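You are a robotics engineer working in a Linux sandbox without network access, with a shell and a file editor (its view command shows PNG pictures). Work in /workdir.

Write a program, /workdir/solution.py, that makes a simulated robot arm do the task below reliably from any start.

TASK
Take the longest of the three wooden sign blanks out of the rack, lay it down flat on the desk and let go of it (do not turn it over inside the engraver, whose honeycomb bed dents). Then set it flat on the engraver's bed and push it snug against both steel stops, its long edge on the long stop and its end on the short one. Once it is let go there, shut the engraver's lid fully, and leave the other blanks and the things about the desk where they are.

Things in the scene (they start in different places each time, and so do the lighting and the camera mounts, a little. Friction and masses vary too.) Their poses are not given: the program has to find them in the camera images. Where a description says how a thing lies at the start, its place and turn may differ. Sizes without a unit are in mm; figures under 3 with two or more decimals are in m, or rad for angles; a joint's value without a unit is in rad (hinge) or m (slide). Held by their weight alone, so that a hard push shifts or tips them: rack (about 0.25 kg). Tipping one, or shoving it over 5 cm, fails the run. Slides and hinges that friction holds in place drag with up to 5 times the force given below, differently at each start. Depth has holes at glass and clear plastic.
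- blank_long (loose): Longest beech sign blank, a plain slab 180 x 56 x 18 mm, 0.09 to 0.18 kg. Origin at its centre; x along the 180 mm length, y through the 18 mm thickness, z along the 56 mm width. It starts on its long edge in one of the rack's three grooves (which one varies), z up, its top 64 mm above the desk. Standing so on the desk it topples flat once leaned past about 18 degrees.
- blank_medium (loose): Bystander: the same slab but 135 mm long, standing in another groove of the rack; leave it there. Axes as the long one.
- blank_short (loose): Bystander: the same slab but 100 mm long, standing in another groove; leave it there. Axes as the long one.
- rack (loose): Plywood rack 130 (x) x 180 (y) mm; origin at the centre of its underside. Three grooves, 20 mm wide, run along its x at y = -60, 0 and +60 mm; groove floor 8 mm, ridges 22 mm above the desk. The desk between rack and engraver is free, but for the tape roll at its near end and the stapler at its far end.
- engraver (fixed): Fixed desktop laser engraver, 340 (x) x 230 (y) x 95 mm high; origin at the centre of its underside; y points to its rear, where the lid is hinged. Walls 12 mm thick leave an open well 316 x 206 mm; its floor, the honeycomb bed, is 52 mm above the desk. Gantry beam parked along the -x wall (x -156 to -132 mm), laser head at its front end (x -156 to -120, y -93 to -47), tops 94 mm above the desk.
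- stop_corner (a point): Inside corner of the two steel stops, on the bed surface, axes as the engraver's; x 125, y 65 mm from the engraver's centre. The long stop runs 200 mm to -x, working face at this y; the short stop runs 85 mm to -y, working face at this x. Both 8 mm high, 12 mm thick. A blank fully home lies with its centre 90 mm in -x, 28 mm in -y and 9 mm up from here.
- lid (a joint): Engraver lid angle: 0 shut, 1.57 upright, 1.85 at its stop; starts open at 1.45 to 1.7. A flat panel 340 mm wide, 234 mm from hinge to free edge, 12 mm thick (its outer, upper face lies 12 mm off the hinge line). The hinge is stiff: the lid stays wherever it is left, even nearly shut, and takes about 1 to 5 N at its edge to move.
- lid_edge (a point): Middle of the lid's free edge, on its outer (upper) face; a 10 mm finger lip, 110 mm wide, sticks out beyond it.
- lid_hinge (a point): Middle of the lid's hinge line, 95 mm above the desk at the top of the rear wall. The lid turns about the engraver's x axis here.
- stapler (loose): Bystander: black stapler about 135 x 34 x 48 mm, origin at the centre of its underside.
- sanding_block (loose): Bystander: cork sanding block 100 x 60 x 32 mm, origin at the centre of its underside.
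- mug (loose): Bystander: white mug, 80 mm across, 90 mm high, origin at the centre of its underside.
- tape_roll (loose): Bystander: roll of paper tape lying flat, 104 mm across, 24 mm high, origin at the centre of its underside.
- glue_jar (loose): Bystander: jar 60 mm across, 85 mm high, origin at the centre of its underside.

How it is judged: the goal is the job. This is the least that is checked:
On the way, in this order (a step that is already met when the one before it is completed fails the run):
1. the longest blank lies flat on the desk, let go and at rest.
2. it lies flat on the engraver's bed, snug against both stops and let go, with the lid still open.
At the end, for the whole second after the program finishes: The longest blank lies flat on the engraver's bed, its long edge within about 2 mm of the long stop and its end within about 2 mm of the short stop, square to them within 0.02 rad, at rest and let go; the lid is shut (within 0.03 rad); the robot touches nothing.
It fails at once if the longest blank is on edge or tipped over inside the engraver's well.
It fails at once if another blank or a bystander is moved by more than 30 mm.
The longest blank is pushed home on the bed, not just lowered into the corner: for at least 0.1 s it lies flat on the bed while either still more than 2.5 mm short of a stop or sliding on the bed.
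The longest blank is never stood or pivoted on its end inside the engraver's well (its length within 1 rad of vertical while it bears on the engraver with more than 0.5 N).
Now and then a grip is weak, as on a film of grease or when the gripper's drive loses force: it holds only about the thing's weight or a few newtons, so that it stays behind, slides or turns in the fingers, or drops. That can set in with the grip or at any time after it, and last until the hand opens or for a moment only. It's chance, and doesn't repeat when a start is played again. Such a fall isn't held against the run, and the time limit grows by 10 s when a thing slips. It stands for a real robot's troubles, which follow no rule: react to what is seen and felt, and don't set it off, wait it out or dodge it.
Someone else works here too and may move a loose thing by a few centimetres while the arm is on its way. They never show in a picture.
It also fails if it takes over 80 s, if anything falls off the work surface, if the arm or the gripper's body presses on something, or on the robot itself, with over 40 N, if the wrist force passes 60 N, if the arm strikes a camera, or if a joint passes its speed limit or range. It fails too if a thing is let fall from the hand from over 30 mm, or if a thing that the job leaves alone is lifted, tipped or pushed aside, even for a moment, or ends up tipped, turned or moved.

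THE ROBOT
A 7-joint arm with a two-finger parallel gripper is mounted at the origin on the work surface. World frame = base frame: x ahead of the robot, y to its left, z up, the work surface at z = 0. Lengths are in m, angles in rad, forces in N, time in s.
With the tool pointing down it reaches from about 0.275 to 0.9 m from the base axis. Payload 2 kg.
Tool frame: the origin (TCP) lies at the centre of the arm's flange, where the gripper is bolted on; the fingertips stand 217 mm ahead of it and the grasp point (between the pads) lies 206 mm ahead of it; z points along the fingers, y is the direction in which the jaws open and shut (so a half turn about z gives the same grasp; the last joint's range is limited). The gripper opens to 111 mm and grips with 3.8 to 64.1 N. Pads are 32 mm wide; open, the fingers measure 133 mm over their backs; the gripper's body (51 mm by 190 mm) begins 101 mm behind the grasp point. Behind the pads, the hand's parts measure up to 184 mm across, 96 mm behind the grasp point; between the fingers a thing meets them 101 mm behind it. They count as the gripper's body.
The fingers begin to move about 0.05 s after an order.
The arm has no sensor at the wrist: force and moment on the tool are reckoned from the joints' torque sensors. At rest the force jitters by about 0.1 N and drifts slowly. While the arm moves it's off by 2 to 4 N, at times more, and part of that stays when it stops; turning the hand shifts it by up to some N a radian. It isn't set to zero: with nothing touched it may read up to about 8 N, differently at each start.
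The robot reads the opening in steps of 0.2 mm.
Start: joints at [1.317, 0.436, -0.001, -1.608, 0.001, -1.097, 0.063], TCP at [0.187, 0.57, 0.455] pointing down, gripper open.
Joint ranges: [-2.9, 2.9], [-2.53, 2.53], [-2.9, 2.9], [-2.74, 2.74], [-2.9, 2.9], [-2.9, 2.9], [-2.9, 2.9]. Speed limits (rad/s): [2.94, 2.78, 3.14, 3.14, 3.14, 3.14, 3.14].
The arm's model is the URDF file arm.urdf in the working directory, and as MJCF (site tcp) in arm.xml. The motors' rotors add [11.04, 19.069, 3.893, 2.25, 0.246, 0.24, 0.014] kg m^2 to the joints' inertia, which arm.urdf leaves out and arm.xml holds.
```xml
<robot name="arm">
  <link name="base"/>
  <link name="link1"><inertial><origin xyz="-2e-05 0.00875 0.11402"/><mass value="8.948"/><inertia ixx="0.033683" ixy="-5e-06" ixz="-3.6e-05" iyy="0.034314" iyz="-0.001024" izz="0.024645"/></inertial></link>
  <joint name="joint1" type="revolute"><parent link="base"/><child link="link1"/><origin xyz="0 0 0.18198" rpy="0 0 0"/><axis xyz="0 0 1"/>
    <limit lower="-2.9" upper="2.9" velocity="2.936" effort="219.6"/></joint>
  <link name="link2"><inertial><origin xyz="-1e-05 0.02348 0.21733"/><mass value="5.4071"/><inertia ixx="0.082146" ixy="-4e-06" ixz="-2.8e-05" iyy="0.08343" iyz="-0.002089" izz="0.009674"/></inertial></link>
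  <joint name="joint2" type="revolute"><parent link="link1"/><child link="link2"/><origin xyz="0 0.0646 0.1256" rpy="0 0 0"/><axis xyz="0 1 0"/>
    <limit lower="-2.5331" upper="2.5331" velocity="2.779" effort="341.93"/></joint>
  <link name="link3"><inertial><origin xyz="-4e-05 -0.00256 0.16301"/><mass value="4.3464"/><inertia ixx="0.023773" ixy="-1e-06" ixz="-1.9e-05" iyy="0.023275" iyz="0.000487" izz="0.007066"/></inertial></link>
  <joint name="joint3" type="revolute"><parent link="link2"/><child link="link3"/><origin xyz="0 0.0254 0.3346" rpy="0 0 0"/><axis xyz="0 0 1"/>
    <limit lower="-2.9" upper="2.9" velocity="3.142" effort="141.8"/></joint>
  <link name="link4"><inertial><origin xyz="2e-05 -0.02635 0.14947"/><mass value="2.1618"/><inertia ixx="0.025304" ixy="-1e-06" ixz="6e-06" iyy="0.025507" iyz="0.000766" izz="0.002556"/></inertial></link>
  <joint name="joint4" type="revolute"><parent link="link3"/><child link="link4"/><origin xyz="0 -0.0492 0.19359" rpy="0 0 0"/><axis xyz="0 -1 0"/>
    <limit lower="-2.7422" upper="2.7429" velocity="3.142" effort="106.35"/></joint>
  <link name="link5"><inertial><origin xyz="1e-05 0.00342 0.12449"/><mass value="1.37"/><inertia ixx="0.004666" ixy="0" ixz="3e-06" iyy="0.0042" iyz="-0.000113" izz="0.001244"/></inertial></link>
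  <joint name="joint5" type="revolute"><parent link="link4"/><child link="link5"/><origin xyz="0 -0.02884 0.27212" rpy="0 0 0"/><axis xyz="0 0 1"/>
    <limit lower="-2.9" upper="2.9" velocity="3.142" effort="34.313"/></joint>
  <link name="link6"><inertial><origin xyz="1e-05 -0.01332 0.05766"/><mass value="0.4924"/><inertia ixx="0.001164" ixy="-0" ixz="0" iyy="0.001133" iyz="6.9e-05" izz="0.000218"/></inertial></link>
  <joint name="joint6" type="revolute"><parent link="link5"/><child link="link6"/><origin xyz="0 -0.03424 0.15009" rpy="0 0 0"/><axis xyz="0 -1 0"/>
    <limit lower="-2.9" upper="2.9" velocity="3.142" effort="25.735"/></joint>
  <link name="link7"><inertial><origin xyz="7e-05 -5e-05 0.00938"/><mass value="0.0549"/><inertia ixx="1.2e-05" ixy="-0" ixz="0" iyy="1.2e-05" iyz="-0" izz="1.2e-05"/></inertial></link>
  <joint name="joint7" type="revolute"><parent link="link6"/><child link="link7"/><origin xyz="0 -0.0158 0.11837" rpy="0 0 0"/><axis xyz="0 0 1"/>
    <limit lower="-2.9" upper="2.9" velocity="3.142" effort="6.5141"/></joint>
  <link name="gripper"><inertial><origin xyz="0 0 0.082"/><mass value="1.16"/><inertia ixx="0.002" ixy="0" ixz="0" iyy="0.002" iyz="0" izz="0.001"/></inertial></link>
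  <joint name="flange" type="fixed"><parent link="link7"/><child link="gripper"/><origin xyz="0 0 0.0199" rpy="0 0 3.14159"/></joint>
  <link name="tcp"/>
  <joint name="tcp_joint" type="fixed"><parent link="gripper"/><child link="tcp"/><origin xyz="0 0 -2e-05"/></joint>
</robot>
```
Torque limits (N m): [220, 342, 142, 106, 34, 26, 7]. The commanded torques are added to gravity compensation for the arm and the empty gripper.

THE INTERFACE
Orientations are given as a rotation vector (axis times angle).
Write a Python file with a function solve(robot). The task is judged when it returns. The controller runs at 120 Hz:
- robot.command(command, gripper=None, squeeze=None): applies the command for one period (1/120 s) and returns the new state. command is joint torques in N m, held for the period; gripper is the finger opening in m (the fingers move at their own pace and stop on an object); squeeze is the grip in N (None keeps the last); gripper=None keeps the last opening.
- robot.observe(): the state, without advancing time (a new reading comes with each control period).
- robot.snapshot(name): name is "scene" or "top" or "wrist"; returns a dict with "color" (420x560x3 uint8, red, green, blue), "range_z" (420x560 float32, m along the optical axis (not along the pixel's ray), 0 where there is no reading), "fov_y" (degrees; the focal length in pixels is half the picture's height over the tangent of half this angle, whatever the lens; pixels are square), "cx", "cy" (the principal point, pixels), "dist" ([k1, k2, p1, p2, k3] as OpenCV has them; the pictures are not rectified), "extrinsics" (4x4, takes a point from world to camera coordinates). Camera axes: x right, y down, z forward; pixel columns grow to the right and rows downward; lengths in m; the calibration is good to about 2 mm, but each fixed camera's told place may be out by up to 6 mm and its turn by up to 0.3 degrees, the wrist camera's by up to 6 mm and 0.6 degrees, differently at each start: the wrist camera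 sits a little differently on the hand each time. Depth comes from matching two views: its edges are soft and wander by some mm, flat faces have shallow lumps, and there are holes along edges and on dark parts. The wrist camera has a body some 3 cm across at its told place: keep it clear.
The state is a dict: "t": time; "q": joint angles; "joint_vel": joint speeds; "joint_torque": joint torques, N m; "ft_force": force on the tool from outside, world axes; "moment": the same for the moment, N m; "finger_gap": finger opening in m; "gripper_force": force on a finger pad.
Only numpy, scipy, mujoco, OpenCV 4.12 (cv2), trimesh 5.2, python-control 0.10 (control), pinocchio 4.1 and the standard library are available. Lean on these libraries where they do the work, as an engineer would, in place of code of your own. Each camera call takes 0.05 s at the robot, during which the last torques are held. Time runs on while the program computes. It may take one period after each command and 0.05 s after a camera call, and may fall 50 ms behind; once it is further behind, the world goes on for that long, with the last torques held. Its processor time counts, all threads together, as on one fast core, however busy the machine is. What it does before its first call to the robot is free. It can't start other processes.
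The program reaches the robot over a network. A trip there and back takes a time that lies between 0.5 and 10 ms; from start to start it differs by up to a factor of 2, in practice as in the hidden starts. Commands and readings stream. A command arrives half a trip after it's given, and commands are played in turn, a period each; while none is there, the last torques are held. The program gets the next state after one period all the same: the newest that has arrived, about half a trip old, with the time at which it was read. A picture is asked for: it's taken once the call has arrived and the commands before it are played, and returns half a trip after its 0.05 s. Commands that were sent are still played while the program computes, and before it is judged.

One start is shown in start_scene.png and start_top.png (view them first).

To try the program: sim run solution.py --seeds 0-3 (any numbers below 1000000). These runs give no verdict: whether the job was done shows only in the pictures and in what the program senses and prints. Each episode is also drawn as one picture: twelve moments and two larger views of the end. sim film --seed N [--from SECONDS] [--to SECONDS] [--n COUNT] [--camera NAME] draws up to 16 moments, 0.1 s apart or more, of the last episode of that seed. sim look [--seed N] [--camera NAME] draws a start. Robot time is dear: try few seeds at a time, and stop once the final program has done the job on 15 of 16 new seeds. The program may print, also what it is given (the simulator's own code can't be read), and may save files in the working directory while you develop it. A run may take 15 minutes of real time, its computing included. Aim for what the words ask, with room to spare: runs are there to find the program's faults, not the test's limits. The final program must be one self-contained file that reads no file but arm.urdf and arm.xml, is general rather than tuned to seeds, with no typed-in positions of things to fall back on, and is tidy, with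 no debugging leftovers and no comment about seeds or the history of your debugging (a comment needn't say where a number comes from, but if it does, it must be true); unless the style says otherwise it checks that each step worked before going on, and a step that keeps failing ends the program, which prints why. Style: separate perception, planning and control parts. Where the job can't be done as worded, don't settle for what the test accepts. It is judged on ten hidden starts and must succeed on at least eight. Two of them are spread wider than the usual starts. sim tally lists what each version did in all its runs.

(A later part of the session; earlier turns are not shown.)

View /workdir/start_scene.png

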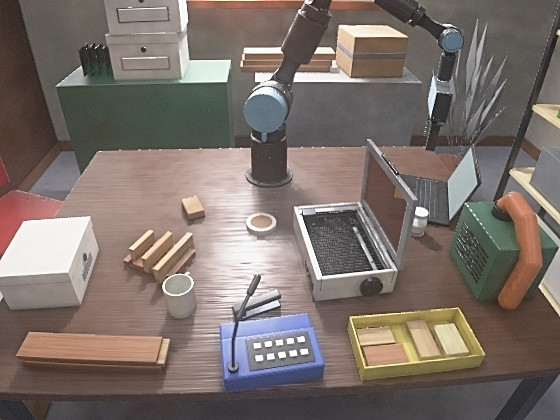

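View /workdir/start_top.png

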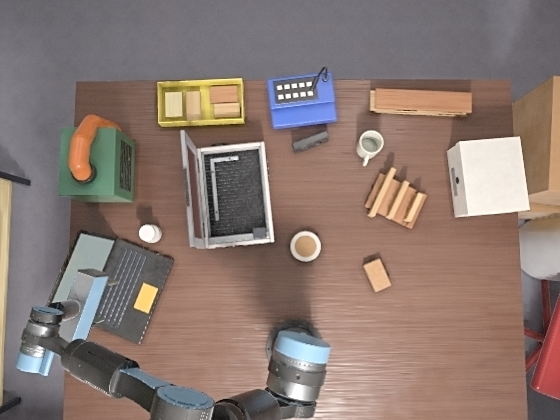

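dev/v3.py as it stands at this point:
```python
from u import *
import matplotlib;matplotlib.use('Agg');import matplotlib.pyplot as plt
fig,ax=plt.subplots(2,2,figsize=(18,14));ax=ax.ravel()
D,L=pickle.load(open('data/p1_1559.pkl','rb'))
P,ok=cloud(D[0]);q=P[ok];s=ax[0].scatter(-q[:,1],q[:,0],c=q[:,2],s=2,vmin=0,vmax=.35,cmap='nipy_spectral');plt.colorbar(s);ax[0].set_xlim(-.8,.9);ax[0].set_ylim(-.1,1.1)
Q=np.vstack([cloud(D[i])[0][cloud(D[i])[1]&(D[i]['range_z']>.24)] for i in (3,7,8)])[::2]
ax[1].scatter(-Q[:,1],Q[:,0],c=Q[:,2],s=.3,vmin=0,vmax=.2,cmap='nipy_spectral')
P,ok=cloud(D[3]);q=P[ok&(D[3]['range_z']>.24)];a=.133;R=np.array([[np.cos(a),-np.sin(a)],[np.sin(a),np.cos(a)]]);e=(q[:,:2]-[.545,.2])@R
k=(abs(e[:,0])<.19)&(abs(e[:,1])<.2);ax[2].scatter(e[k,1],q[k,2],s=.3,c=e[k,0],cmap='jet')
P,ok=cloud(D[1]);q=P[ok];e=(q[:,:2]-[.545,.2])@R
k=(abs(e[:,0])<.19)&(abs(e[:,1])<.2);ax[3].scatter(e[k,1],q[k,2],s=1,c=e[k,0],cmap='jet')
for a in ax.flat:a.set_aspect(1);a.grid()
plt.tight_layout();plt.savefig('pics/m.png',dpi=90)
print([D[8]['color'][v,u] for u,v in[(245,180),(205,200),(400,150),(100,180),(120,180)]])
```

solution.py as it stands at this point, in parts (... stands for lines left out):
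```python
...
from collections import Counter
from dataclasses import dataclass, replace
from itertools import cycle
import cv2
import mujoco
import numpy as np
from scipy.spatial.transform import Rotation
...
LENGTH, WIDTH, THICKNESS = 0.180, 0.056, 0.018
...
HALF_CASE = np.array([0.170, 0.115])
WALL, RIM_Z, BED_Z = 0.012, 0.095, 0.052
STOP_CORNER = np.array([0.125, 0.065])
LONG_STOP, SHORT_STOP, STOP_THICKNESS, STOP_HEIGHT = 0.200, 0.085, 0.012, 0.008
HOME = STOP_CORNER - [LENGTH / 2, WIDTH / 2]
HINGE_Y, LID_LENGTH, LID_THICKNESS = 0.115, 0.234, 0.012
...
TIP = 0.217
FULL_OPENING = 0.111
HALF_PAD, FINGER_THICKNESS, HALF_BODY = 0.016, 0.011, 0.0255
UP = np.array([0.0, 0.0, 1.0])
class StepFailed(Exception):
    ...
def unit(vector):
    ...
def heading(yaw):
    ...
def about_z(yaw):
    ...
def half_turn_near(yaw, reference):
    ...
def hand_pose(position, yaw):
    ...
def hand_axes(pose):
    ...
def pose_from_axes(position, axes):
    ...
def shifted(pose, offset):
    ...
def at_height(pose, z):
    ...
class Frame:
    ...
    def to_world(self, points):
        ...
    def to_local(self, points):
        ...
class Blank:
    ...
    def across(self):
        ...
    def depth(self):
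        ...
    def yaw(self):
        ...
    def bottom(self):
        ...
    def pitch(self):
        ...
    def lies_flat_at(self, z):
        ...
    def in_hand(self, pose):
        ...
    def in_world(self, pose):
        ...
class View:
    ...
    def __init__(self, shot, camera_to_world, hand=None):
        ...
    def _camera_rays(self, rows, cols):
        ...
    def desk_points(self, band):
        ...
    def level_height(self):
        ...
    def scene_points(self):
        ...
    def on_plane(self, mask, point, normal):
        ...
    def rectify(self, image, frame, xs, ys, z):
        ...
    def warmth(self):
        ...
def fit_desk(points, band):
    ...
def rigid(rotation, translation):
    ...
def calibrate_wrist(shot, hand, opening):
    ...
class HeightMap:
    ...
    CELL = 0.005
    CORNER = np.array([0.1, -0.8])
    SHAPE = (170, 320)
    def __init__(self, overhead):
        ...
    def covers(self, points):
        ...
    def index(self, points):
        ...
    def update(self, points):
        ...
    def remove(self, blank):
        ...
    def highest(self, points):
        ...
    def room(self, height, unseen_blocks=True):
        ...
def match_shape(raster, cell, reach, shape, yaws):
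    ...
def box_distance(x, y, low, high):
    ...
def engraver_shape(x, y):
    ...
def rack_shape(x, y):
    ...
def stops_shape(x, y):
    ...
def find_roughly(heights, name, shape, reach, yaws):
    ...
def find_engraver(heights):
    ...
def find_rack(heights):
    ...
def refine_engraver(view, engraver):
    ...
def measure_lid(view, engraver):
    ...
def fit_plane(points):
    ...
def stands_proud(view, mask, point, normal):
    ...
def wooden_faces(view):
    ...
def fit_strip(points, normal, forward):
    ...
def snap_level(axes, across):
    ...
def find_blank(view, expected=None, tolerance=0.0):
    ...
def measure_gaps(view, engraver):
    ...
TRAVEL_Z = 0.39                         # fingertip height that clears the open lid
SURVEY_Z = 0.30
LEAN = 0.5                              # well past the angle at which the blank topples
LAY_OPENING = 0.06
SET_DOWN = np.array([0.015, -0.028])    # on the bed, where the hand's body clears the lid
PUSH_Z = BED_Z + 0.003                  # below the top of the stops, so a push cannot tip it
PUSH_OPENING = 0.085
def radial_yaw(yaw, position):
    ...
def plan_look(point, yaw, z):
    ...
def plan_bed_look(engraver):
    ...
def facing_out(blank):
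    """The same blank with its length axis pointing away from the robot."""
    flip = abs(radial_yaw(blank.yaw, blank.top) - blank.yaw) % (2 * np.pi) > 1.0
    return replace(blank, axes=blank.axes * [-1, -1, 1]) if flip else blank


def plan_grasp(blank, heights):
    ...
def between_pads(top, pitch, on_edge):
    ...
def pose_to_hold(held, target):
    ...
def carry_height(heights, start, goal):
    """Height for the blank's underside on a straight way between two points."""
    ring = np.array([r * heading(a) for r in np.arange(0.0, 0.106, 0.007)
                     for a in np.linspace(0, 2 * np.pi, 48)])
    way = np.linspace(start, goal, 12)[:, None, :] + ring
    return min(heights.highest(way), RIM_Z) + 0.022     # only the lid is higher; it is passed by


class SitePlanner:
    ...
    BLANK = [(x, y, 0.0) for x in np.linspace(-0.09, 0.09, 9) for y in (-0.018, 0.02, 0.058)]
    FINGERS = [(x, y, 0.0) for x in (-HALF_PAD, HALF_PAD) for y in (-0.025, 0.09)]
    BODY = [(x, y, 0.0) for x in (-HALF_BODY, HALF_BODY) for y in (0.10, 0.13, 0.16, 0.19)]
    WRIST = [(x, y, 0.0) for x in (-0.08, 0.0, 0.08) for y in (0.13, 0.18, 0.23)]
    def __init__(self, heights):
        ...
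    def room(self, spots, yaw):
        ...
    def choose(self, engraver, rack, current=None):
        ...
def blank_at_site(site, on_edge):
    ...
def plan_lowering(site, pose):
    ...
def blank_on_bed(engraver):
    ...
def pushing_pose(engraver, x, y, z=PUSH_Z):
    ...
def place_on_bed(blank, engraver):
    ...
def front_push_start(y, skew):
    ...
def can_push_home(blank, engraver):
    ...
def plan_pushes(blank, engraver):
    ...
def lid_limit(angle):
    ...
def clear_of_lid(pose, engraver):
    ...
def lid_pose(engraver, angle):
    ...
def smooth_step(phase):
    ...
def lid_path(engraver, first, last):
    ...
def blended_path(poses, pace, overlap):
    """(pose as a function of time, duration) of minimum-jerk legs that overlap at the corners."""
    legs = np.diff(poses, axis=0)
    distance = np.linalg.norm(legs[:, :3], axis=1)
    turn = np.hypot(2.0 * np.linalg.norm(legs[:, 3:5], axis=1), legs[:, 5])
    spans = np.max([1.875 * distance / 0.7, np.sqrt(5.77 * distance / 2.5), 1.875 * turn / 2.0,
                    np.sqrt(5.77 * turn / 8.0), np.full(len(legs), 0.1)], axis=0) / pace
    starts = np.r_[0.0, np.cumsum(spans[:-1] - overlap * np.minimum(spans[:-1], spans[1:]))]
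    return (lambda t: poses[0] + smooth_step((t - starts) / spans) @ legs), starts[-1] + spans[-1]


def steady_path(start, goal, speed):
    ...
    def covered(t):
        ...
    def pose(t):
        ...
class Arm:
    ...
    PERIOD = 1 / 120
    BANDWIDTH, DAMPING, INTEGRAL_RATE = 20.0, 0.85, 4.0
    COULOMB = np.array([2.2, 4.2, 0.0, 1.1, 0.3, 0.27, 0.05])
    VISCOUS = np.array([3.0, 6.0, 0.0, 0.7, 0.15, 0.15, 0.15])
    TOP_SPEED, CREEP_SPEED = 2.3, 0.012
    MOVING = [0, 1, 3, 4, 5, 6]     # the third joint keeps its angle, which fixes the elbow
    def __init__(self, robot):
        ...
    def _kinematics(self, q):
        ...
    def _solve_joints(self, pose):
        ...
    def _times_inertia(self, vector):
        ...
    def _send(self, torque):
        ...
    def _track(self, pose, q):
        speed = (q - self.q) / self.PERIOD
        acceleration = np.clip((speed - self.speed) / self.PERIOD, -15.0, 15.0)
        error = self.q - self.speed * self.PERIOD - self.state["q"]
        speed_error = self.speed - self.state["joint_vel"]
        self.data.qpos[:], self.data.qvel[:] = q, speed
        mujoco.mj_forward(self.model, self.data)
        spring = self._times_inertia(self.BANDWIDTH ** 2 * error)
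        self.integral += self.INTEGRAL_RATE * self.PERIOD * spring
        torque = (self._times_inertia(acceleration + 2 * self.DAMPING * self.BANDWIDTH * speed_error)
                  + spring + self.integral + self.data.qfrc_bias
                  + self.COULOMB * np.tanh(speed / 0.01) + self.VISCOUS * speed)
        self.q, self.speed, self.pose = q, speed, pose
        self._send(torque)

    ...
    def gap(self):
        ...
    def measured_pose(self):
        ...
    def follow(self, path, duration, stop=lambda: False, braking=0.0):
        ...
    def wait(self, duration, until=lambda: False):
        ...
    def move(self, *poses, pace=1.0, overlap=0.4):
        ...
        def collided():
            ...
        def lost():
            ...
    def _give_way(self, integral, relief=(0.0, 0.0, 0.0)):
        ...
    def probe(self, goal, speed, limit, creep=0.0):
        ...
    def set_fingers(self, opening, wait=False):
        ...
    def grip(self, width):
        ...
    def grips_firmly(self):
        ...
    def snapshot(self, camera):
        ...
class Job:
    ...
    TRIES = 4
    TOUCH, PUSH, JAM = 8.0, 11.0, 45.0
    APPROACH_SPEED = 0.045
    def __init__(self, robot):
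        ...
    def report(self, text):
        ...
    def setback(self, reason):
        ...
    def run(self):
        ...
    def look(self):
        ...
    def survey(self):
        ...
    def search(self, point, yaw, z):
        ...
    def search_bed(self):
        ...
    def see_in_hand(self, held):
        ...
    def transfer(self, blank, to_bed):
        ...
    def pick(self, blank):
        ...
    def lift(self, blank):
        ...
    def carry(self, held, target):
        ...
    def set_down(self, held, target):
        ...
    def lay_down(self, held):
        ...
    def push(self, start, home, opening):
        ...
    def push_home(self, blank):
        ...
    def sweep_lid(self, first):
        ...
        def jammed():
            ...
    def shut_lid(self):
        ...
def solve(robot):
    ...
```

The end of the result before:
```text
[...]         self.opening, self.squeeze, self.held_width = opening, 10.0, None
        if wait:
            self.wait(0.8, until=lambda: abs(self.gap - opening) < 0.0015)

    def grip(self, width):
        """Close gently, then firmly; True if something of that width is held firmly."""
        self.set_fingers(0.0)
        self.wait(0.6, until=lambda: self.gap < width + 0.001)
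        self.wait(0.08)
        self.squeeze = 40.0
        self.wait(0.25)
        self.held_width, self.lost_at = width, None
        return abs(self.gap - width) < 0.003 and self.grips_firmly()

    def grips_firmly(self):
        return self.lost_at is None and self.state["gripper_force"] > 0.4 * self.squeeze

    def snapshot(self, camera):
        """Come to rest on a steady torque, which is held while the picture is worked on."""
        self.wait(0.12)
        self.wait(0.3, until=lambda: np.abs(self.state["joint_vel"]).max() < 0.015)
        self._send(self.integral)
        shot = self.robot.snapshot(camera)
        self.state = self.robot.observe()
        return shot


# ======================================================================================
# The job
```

```bash
cd /workdir; python - <<'E'
s=open('solution.py').read()
def rep(a,b):
    global s
    assert s.count(a)==1,a
    s=s.replace(a,b)
rep("flip = abs(radial_yaw(blank.yaw, blank.top) - blank.yaw) % (2 * np.pi) > 1.0","flip = blank.axes[:2, 0] @ blank.top[:2] < 0.0")
rep("     # only the lid is higher; it is passed by","     # taller things are passed, not crossed")
rep('''        torque = (self._times_inertia(acceleration + 2 * self.DAMPING * self.BANDWIDTH * speed_error)
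                  + spring + self.integral + self.data.qfrc_bias
''','''        damping = 2 * self.DAMPING * self.BANDWIDTH * speed_error
        torque = (self._times_inertia(acceleration + damping)
                  + spring + self.integral + self.data.qfrc_bias
''')
rep('''    """(pose as a function of time, duration) of minimum-jerk legs that overlap at the corners."""
''','''    """(pose as a function of time, duration) of minimum-jerk legs that overlap at the corners.

    At full pace a leg peaks at 0.7 m/s, 2.5 m/s^2, 2 rad/s and 8 rad/s^2. Tilting counts
    double, since it spins the wrist's joints faster than the hand.
    """
''')
open('solution.py','w').write(s)
E
sim run solution.py --seeds 100-103
```

```text
seed 100: ran (38.81 s, 0.4 s of it while the program computed)
  peaks (forces smoothed over 0.04 s; joint_speed as a share of its limit): {'wrist_N': 12.42, 'joint_speed': 0.61}
  printed:
    [  2.5 s] engraver found, lid at 1.54 rad
    [  7.8 s] blank picked up
    [ 14.4 s] blank lies flat on the desk
    [ 17.3 s] blank picked up
    [ 22.1 s] blank lies flat on the bed
    [ 30.8 s] gaps to the stops -0.3 and 0.7 mm, skew 0.000 rad
    [ 37.2 s] lid at 0.002 rad
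    [ 37.2 s] done: the blank is home and the lid is shut
seed 101: ran (40.3 s, 0.34 s of it while the program computed)
  peaks (forces smoothed over 0.04 s; joint_speed as a share of its limit): {'wrist_N': 14.95, 'joint_speed': 0.64}
  printed:
    [  2.5 s] engraver found, lid at 1.58 rad
    [  7.8 s] blank picked up
    [ 15.2 s] blank lies flat on the desk
    [ 18.1 s] blank picked up
    [ 23.2 s] blank lies flat on the bed
    [ 32.2 s] gaps to the stops -0.8 and 0.2 mm, skew 0.002 rad
    [ 38.7 s] lid at -0.001 rad
    [ 38.7 s] done: the blank is home and the lid is shut
seed 102: ran (38.88 s, 0.38 s of it while the program computed)
  peaks (forces smoothed over 0.04 s; joint_speed as a share of its limit): {'wrist_N': 14.46, 'joint_speed': 0.6}
  printed:
    [  2.4 s] engraver found, lid at 1.50 rad
    [  7.6 s] blank picked up
    [ 14.5 s] blank lies flat on the desk
    [ 17.3 s] blank picked up
    [ 22.0 s] blank lies flat on the bed
    [ 30.9 s] gaps to the stops 0.2 and 0.7 mm, skew 0.002 rad
    [ 37.3 s] lid at -0.002 rad
    [ 37.3 s] done: the blank is home and the lid is shut
seed 103: ran (47.72 s, 0.65 s of it while the program computed)
  peaks (forces smoothed over 0.04 s; joint_speed as a share of its limit): {'wrist_N': 14.46, 'joint_speed': 0.6}
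  printed:
    [  2.4 s] engraver found, lid at 1.70 rad
    [  6.5 s] the grip is not firm; trying again
    [ 11.7 s] blank picked up
    [ 18.7 s] blank lies flat on the desk
    [ 20.9 s] the grip is not firm; trying again
    [ 26.1 s] blank picked up
    [ 30.4 s] blank lies flat on the bed
    [ 39.4 s] gaps to the stops -0.3 and -0.3 mm, skew 0.000 rad
    [ 46.1 s] lid at -0.001 rad
    [ 46.1 s] done: the blank is home and the lid is shut
seed 100 drawn, picture: /workdir/pics/film_20_100.png
seed 101 drawn, picture: /workdir/pics/film_20_101.png
seed 102 drawn, picture: /workdir/pics/film_20_102.png
seed 103 drawn, picture: /workdir/pics/film_20_103.png
4 run
```

```bash
cd /workdir; sim run solution.py --seeds 104-107; sim run solution.py --seeds 108-111
```

View /workdir/pics/film_20_103.png

```text
seed 104: ran (39.69 s, 0.35 s of it while the program computed)
  peaks (forces smoothed over 0.04 s; joint_speed as a share of its limit): {'wrist_N': 13.31, 'joint_speed': 0.61}
  printed:
    [  2.4 s] engraver found, lid at 1.55 rad
    [  7.9 s] blank picked up
    [ 15.1 s] blank lies flat on the desk
    [ 18.0 s] blank picked up
    [ 22.9 s] blank lies flat on the bed
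    [ 31.6 s] gaps to the stops 0.2 and -0.1 mm, skew 0.004 rad
    [ 38.1 s] lid at -0.001 rad
    [ 38.1 s] done: the blank is home and the lid is shut
seed 105: ran (39.86 s, 0.39 s of it while the program computed)
  peaks (forces smoothed over 0.04 s; joint_speed as a share of its limit): {'wrist_N': 14.24, 'joint_speed': 0.62}
  printed:
    [  2.4 s] engraver found, lid at 1.49 rad
    [  7.8 s] blank picked up
    [ 15.2 s] blank lies flat on the desk
    [ 18.0 s] blank picked up
    [ 23.1 s] blank lies flat on the bed
    [ 31.8 s] gaps to the stops -0.8 and 0.4 mm, skew 0.007 rad
    [ 38.3 s] lid at -0.000 rad
    [ 38.3 s] done: the blank is home and the lid is shut
seed 106: ran (40.33 s, 0.46 s of it while the program computed)
  peaks (forces smoothed over 0.04 s; joint_speed as a share of its limit): {'wrist_N': 13.16, 'joint_speed': 0.6}
  printed:
    [  2.5 s] engraver found, lid at 1.62 rad
    [  7.6 s] blank picked up
    [ 14.9 s] blank lies flat on the desk
    [ 17.8 s] blank picked up
    [ 23.2 s] blank lies flat on the bed
    [ 32.2 s] gaps to the stops 0.2 and 0.2 mm, skew 0.006 rad
    [ 38.7 s] lid at -0.001 rad
    [ 38.7 s] done: the blank is home and the lid is shut
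seed 107: ran (39.48 s, 0.42 s of it while the program computed)
  peaks (forces smoothed over 0.04 s; joint_speed as a share of its limit): {'wrist_N': 13.0, 'joint_speed': 0.6}
  printed:
    [  2.5 s] engraver found, lid at 1.50 rad
    [  7.8 s] blank picked up
    [ 15.0 s] blank lies flat on the desk
    [ 17.9 s] blank picked up
    [ 22.6 s] blank lies flat on the bed
    [ 31.4 s] gaps to the stops 0.2 and 0.4 mm, skew 0.004 rad
    [ 37.9 s] lid at 0.001 rad
    [ 37.9 s] done: the blank is home and the lid is shut
seed 104 drawn, picture: /workdir/pics/film_24_104.png
seed 105 drawn, picture: /workdir/pics/film_24_105.png
seed 106 drawn, picture: /workdir/pics/film_24_106.png
seed 107 drawn, picture: /workdir/pics/film_24_107.png
4 run
seed 108: ran (39.41 s, 0.53 s of it while the program computed)
  peaks (forces smoothed over 0.04 s; joint_speed as a share of its limit): {'wrist_N': 15.65, 'joint_speed': 0.6}
  printed:
    [  2.5 s] engraver found, lid at 1.61 rad
    [  7.6 s] blank picked up
    [ 14.8 s] blank lies flat on the desk
    [ 18.1 s] blank picked up
    [ 22.3 s] blank lies flat on the bed
    [ 31.3 s] gaps to the stops -0.3 and 0.1 mm, skew -0.003 rad
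    [ 37.8 s] lid at -0.000 rad
    [ 37.8 s] done: the blank is home and the lid is shut
seed 109: ran (38.83 s, 0.56 s of it while the program computed)
  peaks (forces smoothed over 0.04 s; joint_speed as a share of its limit): {'wrist_N': 10.32, 'joint_speed': 0.6}
  printed:
    [  2.4 s] engraver found, lid at 1.51 rad
    [  7.7 s] blank picked up
    [ 14.5 s] blank lies flat on the desk
    [ 17.4 s] blank picked up
    [ 22.1 s] blank lies flat on the bed
    [ 30.8 s] gaps to the stops -1.3 and 0.9 mm, skew 0.005 rad
    [ 37.2 s] lid at -0.000 rad
    [ 37.2 s] done: the blank is home and the lid is shut
seed 110: ran (40.62 s, 0.49 s of it while the program computed)
  peaks (forces smoothed over 0.04 s; joint_speed as a share of its limit): {'wrist_N': 13.76, 'joint_speed': 0.63}
  printed:
    [  2.5 s] engraver found, lid at 1.69 rad
    [  7.8 s] blank picked up
    [ 15.7 s] blank lies flat on the desk
    [ 18.6 s] blank picked up
    [ 23.5 s] blank lies flat on the bed
    [ 32.3 s] gaps to the stops -0.3 and 1.2 mm, skew 0.001 rad
    [ 39.0 s] lid at 0.001 rad
    [ 39.0 s] done: the blank is home and the lid is shut
seed 111: ran (39.85 s, 0.47 s of it while the program computed)
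  peaks (forces smoothed over 0.04 s; joint_speed as a share of its limit): {'wrist_N': 14.37, 'joint_speed': 0.6}
  printed:
    [  2.5 s] engraver found, lid at 1.65 rad
    [  7.9 s] blank picked up
    [ 14.9 s] blank lies flat on the desk
    [ 17.8 s] blank picked up
    [ 22.9 s] blank lies flat on the bed
    [ 31.7 s] gaps to the stops 0.2 and 0.2 mm, skew -0.002 rad
    [ 38.2 s] lid at -0.001 rad
    [ 38.2 s] done: the blank is home and the lid is shut
seed 108 drawn, picture: /workdir/pics/film_28_108.png
seed 109 drawn, picture: /workdir/pics/film_28_109.png
seed 110 drawn, picture: /workdir/pics/film_28_110.png
seed 111 drawn, picture: /workdir/pics/film_28_111.png
4 run
```

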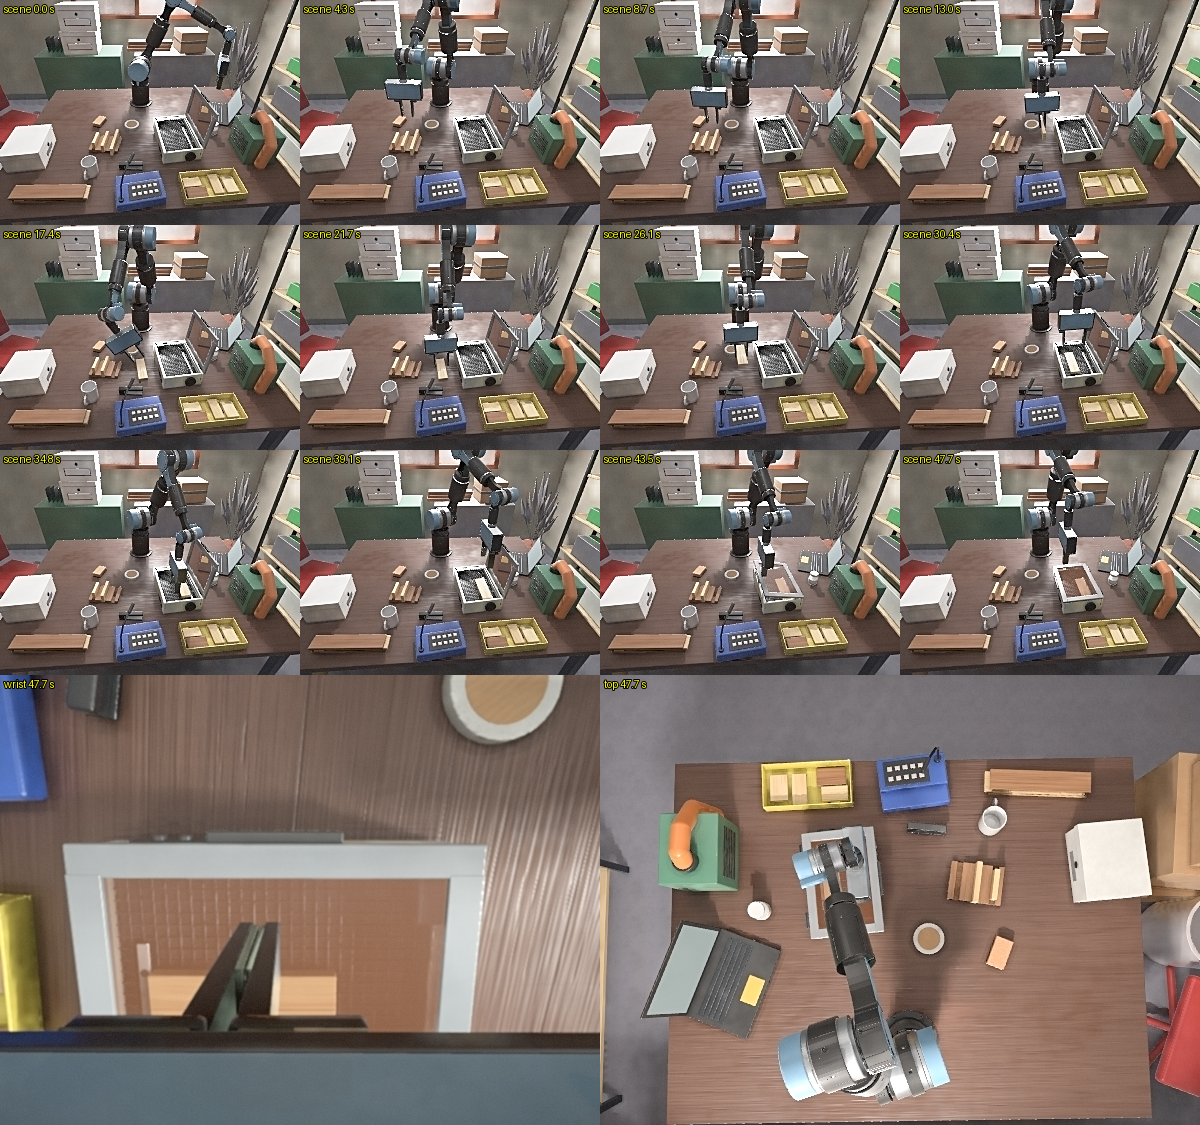

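```bash
cd /workdir; sim run solution.py --seeds 112-115; sim tally solution.py; python - <<'E'
import cv2,glob,numpy as np
t=[]
for s in range(100,116):
    im=cv2.imread(glob.glob(f'pics/film_*_{s}.png')[0])
    a=im[105:185,55:235];b=im[555:635,955:1135]
    x=cv2.resize(np.vstack([a,b]),None,fx=2.3,fy=2.3,interpolation=cv2.INTER_CUBIC);cv2.putText(x,str(s),(5,20),0,.7,(0,255,255),2);t.append(cv2.copyMakeBorder(x,3,3,3,3,0))
cv2.imwrite('pics/m.png',np.vstack([np.hstack(t[i:i+4]) for i in range(0,16,4)]))
E
```

View /workdir/pics/m.png

```text
seed 112: ran (39.56 s, 0.37 s of it while the program computed)
  peaks (forces smoothed over 0.04 s; joint_speed as a share of its limit): {'wrist_N': 15.04, 'joint_speed': 0.61}
  printed:
    [  2.4 s] engraver found, lid at 1.69 rad
    [  7.5 s] blank picked up
    [ 14.8 s] blank lies flat on the desk
    [ 17.6 s] blank picked up
    [ 22.6 s] blank lies flat on the bed
    [ 31.3 s] gaps to the stops 0.2 and 0.0 mm, skew -0.005 rad
    [ 38.0 s] lid at 0.000 rad
    [ 38.0 s] done: the blank is home and the lid is shut
seed 113: ran (48.12 s, 0.32 s of it while the program computed)
  peaks (forces smoothed over 0.04 s; joint_speed as a share of its limit): {'wrist_N': 13.09, 'joint_speed': 0.64}
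  printed:
    [  2.4 s] engraver found, lid at 1.53 rad
    [  7.6 s] blank picked up
    [ 14.6 s] blank lies flat on the desk
    [ 17.4 s] blank picked up
    [ 22.1 s] blank lies flat on the bed
    [ 30.8 s] gaps to the stops 0.7 and 2.1 mm, skew -0.002 rad
    [ 30.8 s] the blank is not snug against the stops; trying again
    [ 40.1 s] gaps to the stops 0.2 and 0.9 mm, skew 0.010 rad
    [ 46.5 s] lid at 0.002 rad
    [ 46.5 s] done: the blank is home and the lid is shut
seed 114: ran (39.76 s, 0.39 s of it while the program computed)
  peaks (forces smoothed over 0.04 s; joint_speed as a share of its limit): {'wrist_N': 12.99, 'joint_speed': 0.6}
  printed:
    [  2.5 s] engraver found, lid at 1.66 rad
    [  7.8 s] blank picked up
    [ 15.3 s] blank lies flat on the desk
    [ 18.2 s] blank picked up
    [ 22.8 s] blank lies flat on the bed
    [ 31.5 s] gaps to the stops 0.2 and 0.2 mm, skew -0.001 rad
    [ 38.2 s] lid at 0.000 rad
    [ 38.2 s] done: the blank is home and the lid is shut
seed 115: ran (39.42 s, 0.28 s of it while the program computed)
  peaks (forces smoothed over 0.04 s; joint_speed as a share of its limit): {'wrist_N': 16.8, 'joint_speed': 0.6}
  printed:
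    [  2.4 s] engraver found, lid at 1.59 rad
    [  7.5 s] blank picked up
    [ 14.6 s] blank lies flat on the desk
    [ 17.5 s] blank picked up
    [ 22.2 s] blank lies flat on the bed
    [ 31.3 s] gaps to the stops -0.3 and 1.5 mm, skew 0.005 rad
    [ 37.8 s] lid at -0.002 rad
    [ 37.8 s] done: the blank is home and the lid is shut
seed 112 drawn, picture: /workdir/pics/film_32_112.png
seed 113 drawn, picture: /workdir/pics/film_32_113.png
seed 114 drawn, picture: /workdir/pics/film_32_114.png
seed 115 drawn, picture: /workdir/pics/film_32_115.png
4 run
version 1, dev/probe0.py: 2 runs, on seeds 0-1; peak wrist force 0 N, highest fall 0 mm, largest shift of a thing to be left alone 0 mm
version 2, dev/probe1.py: 2 runs, on seeds 1-2; peak wrist force 2 N, highest fall 0 mm, largest shift of a thing to be left alone 0 mm
version 3, dev/rec.py: 8 runs, on seeds 1-8; peak wrist force 16 N, highest fall 1 mm, largest shift of a thing to be left alone 0 mm
version 4, dev/d_lift.py: 1 runs, on seeds 10; peak wrist force 18 N, highest fall 32 mm, largest shift of a thing to be left alone 1 mm
version 5, dev/d_over.py: 1 runs, on seeds 1; peak wrist force 13 N, highest fall 13 mm, largest shift of a thing to be left alone 1 mm
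version 6, dev/d_tilt.py: 1 runs, on seeds 12; peak wrist force 16 N, highest fall 68 mm, largest shift of a thing to be left alone 0 mm
version 7, dev/d_wall.py: 1 runs, on seeds 13; peak wrist force 12 N, highest fall 13 mm, largest shift of a thing to be left alone 0 mm
version 8, solution.py as it stands: 16 runs, on seeds 100-115; peak wrist force 17 N, highest fall 1 mm, largest shift of a thing to be left alone 0 mm
```

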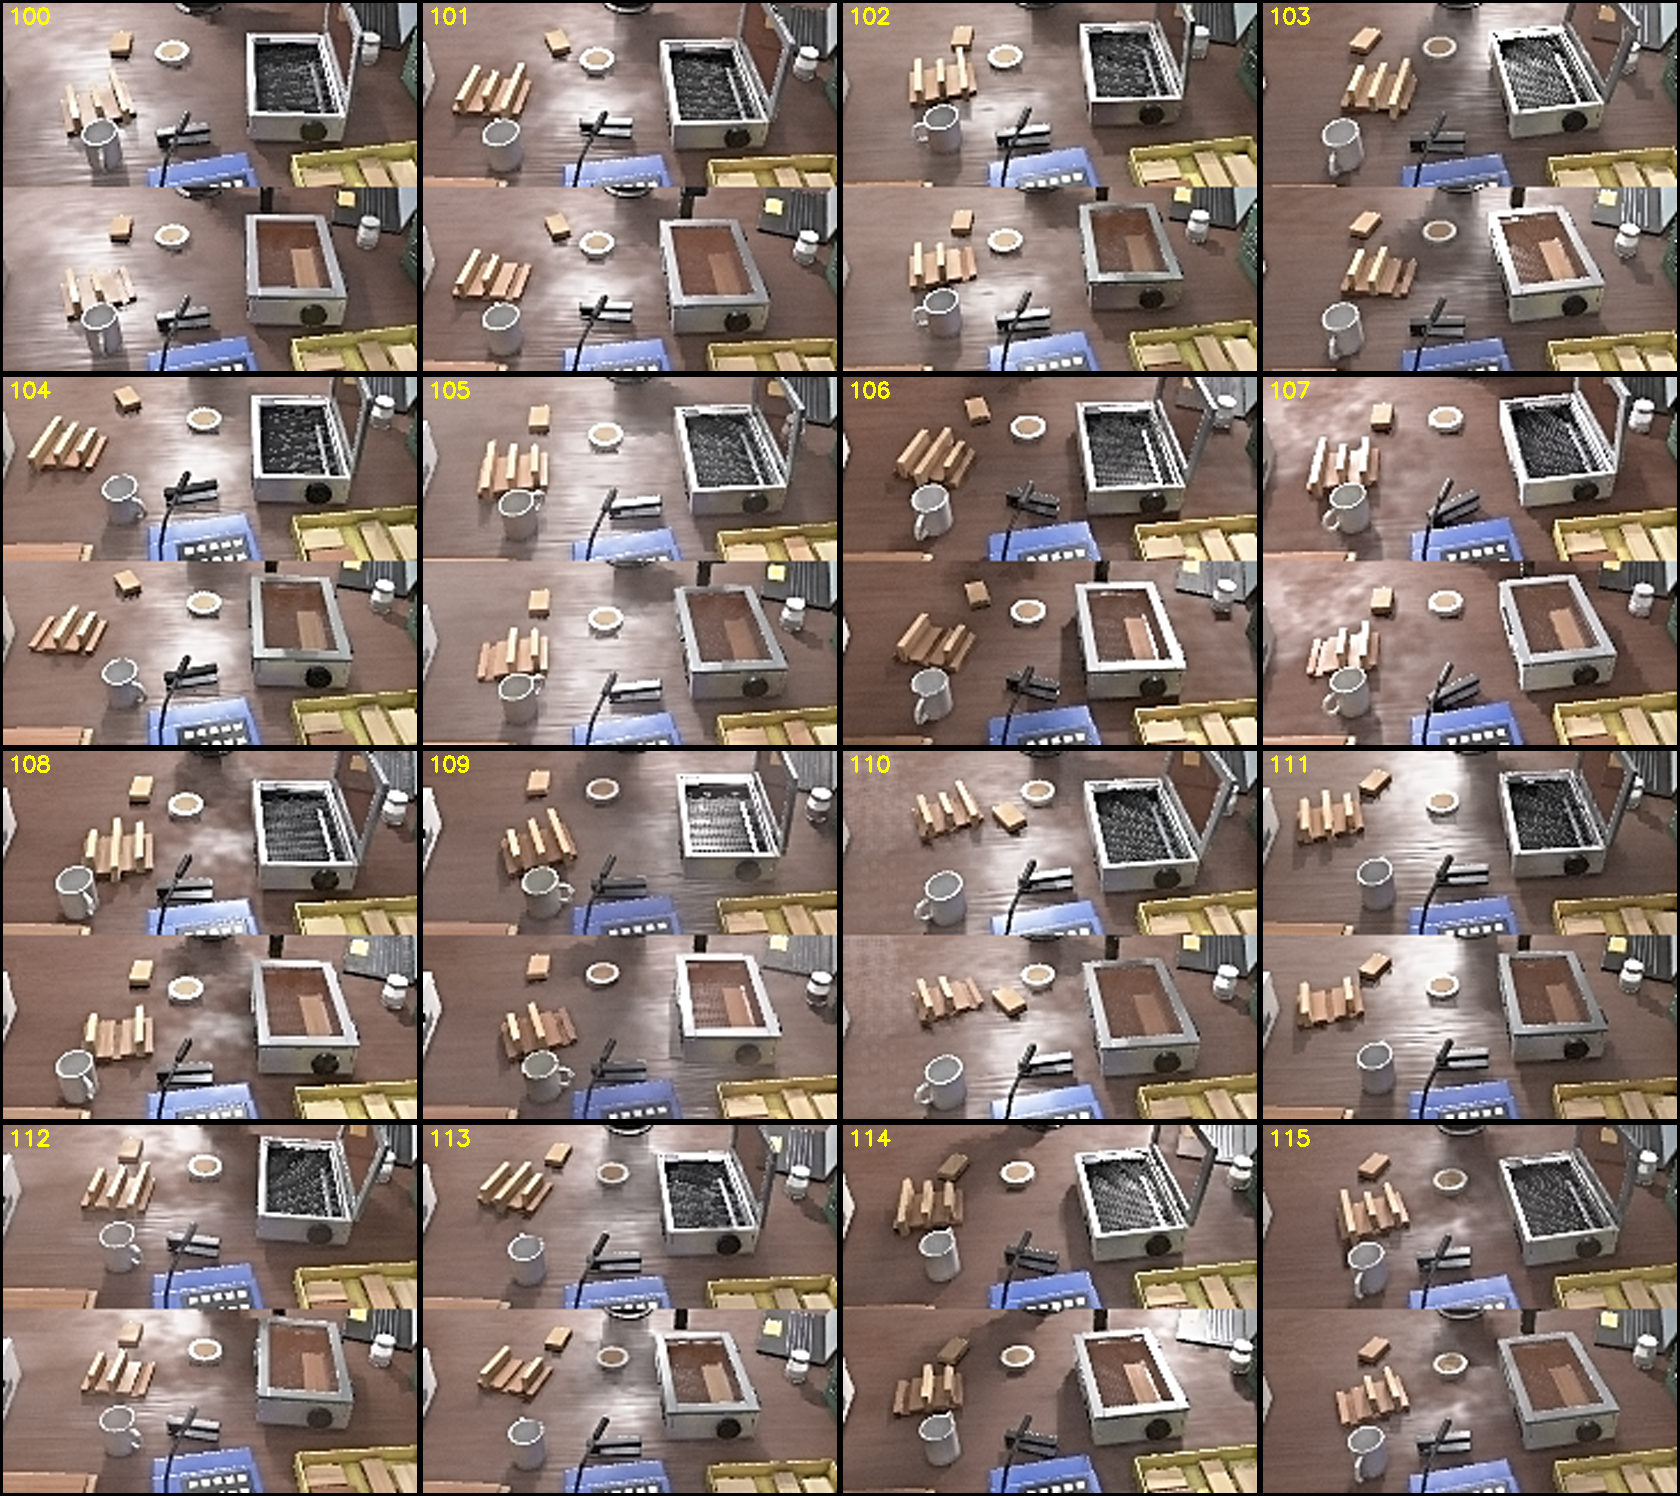

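```bash
cd /workdir; grep -n -i -E "dbg|seed|pickle|open\(|todo" solution.py; grep -n -E "^(import|from) " solution.py; wc -l solution.py; rm -rf __pycache__ data
```

```text
7:from collections import Counter
8:from dataclasses import dataclass, replace
9:from itertools import cycle
11:import cv2
12:import mujoco
13:import numpy as np
14:from scipy.spatial.transform import Rotation
1241 solution.py
```

```bash
cd /workdir; grep -o -E "^(    )?(def|class) \w+" solution.py | sort | uniq -d; grep -n -E "^# (Perception|Planning|Control|The job)" solution.py; for n in $(grep -o -E "(def |^)[A-Za-z_]{4,}" solution.py | sed 's/def //' | sort -u); do [ $(grep -c -w $n solution.py) -lt 2 ] && echo "once: $n"; done
```

```text
    def __init__
    def room
140:# Perception
543:# Planning
783:# Control
956:# The job
once: Units
```

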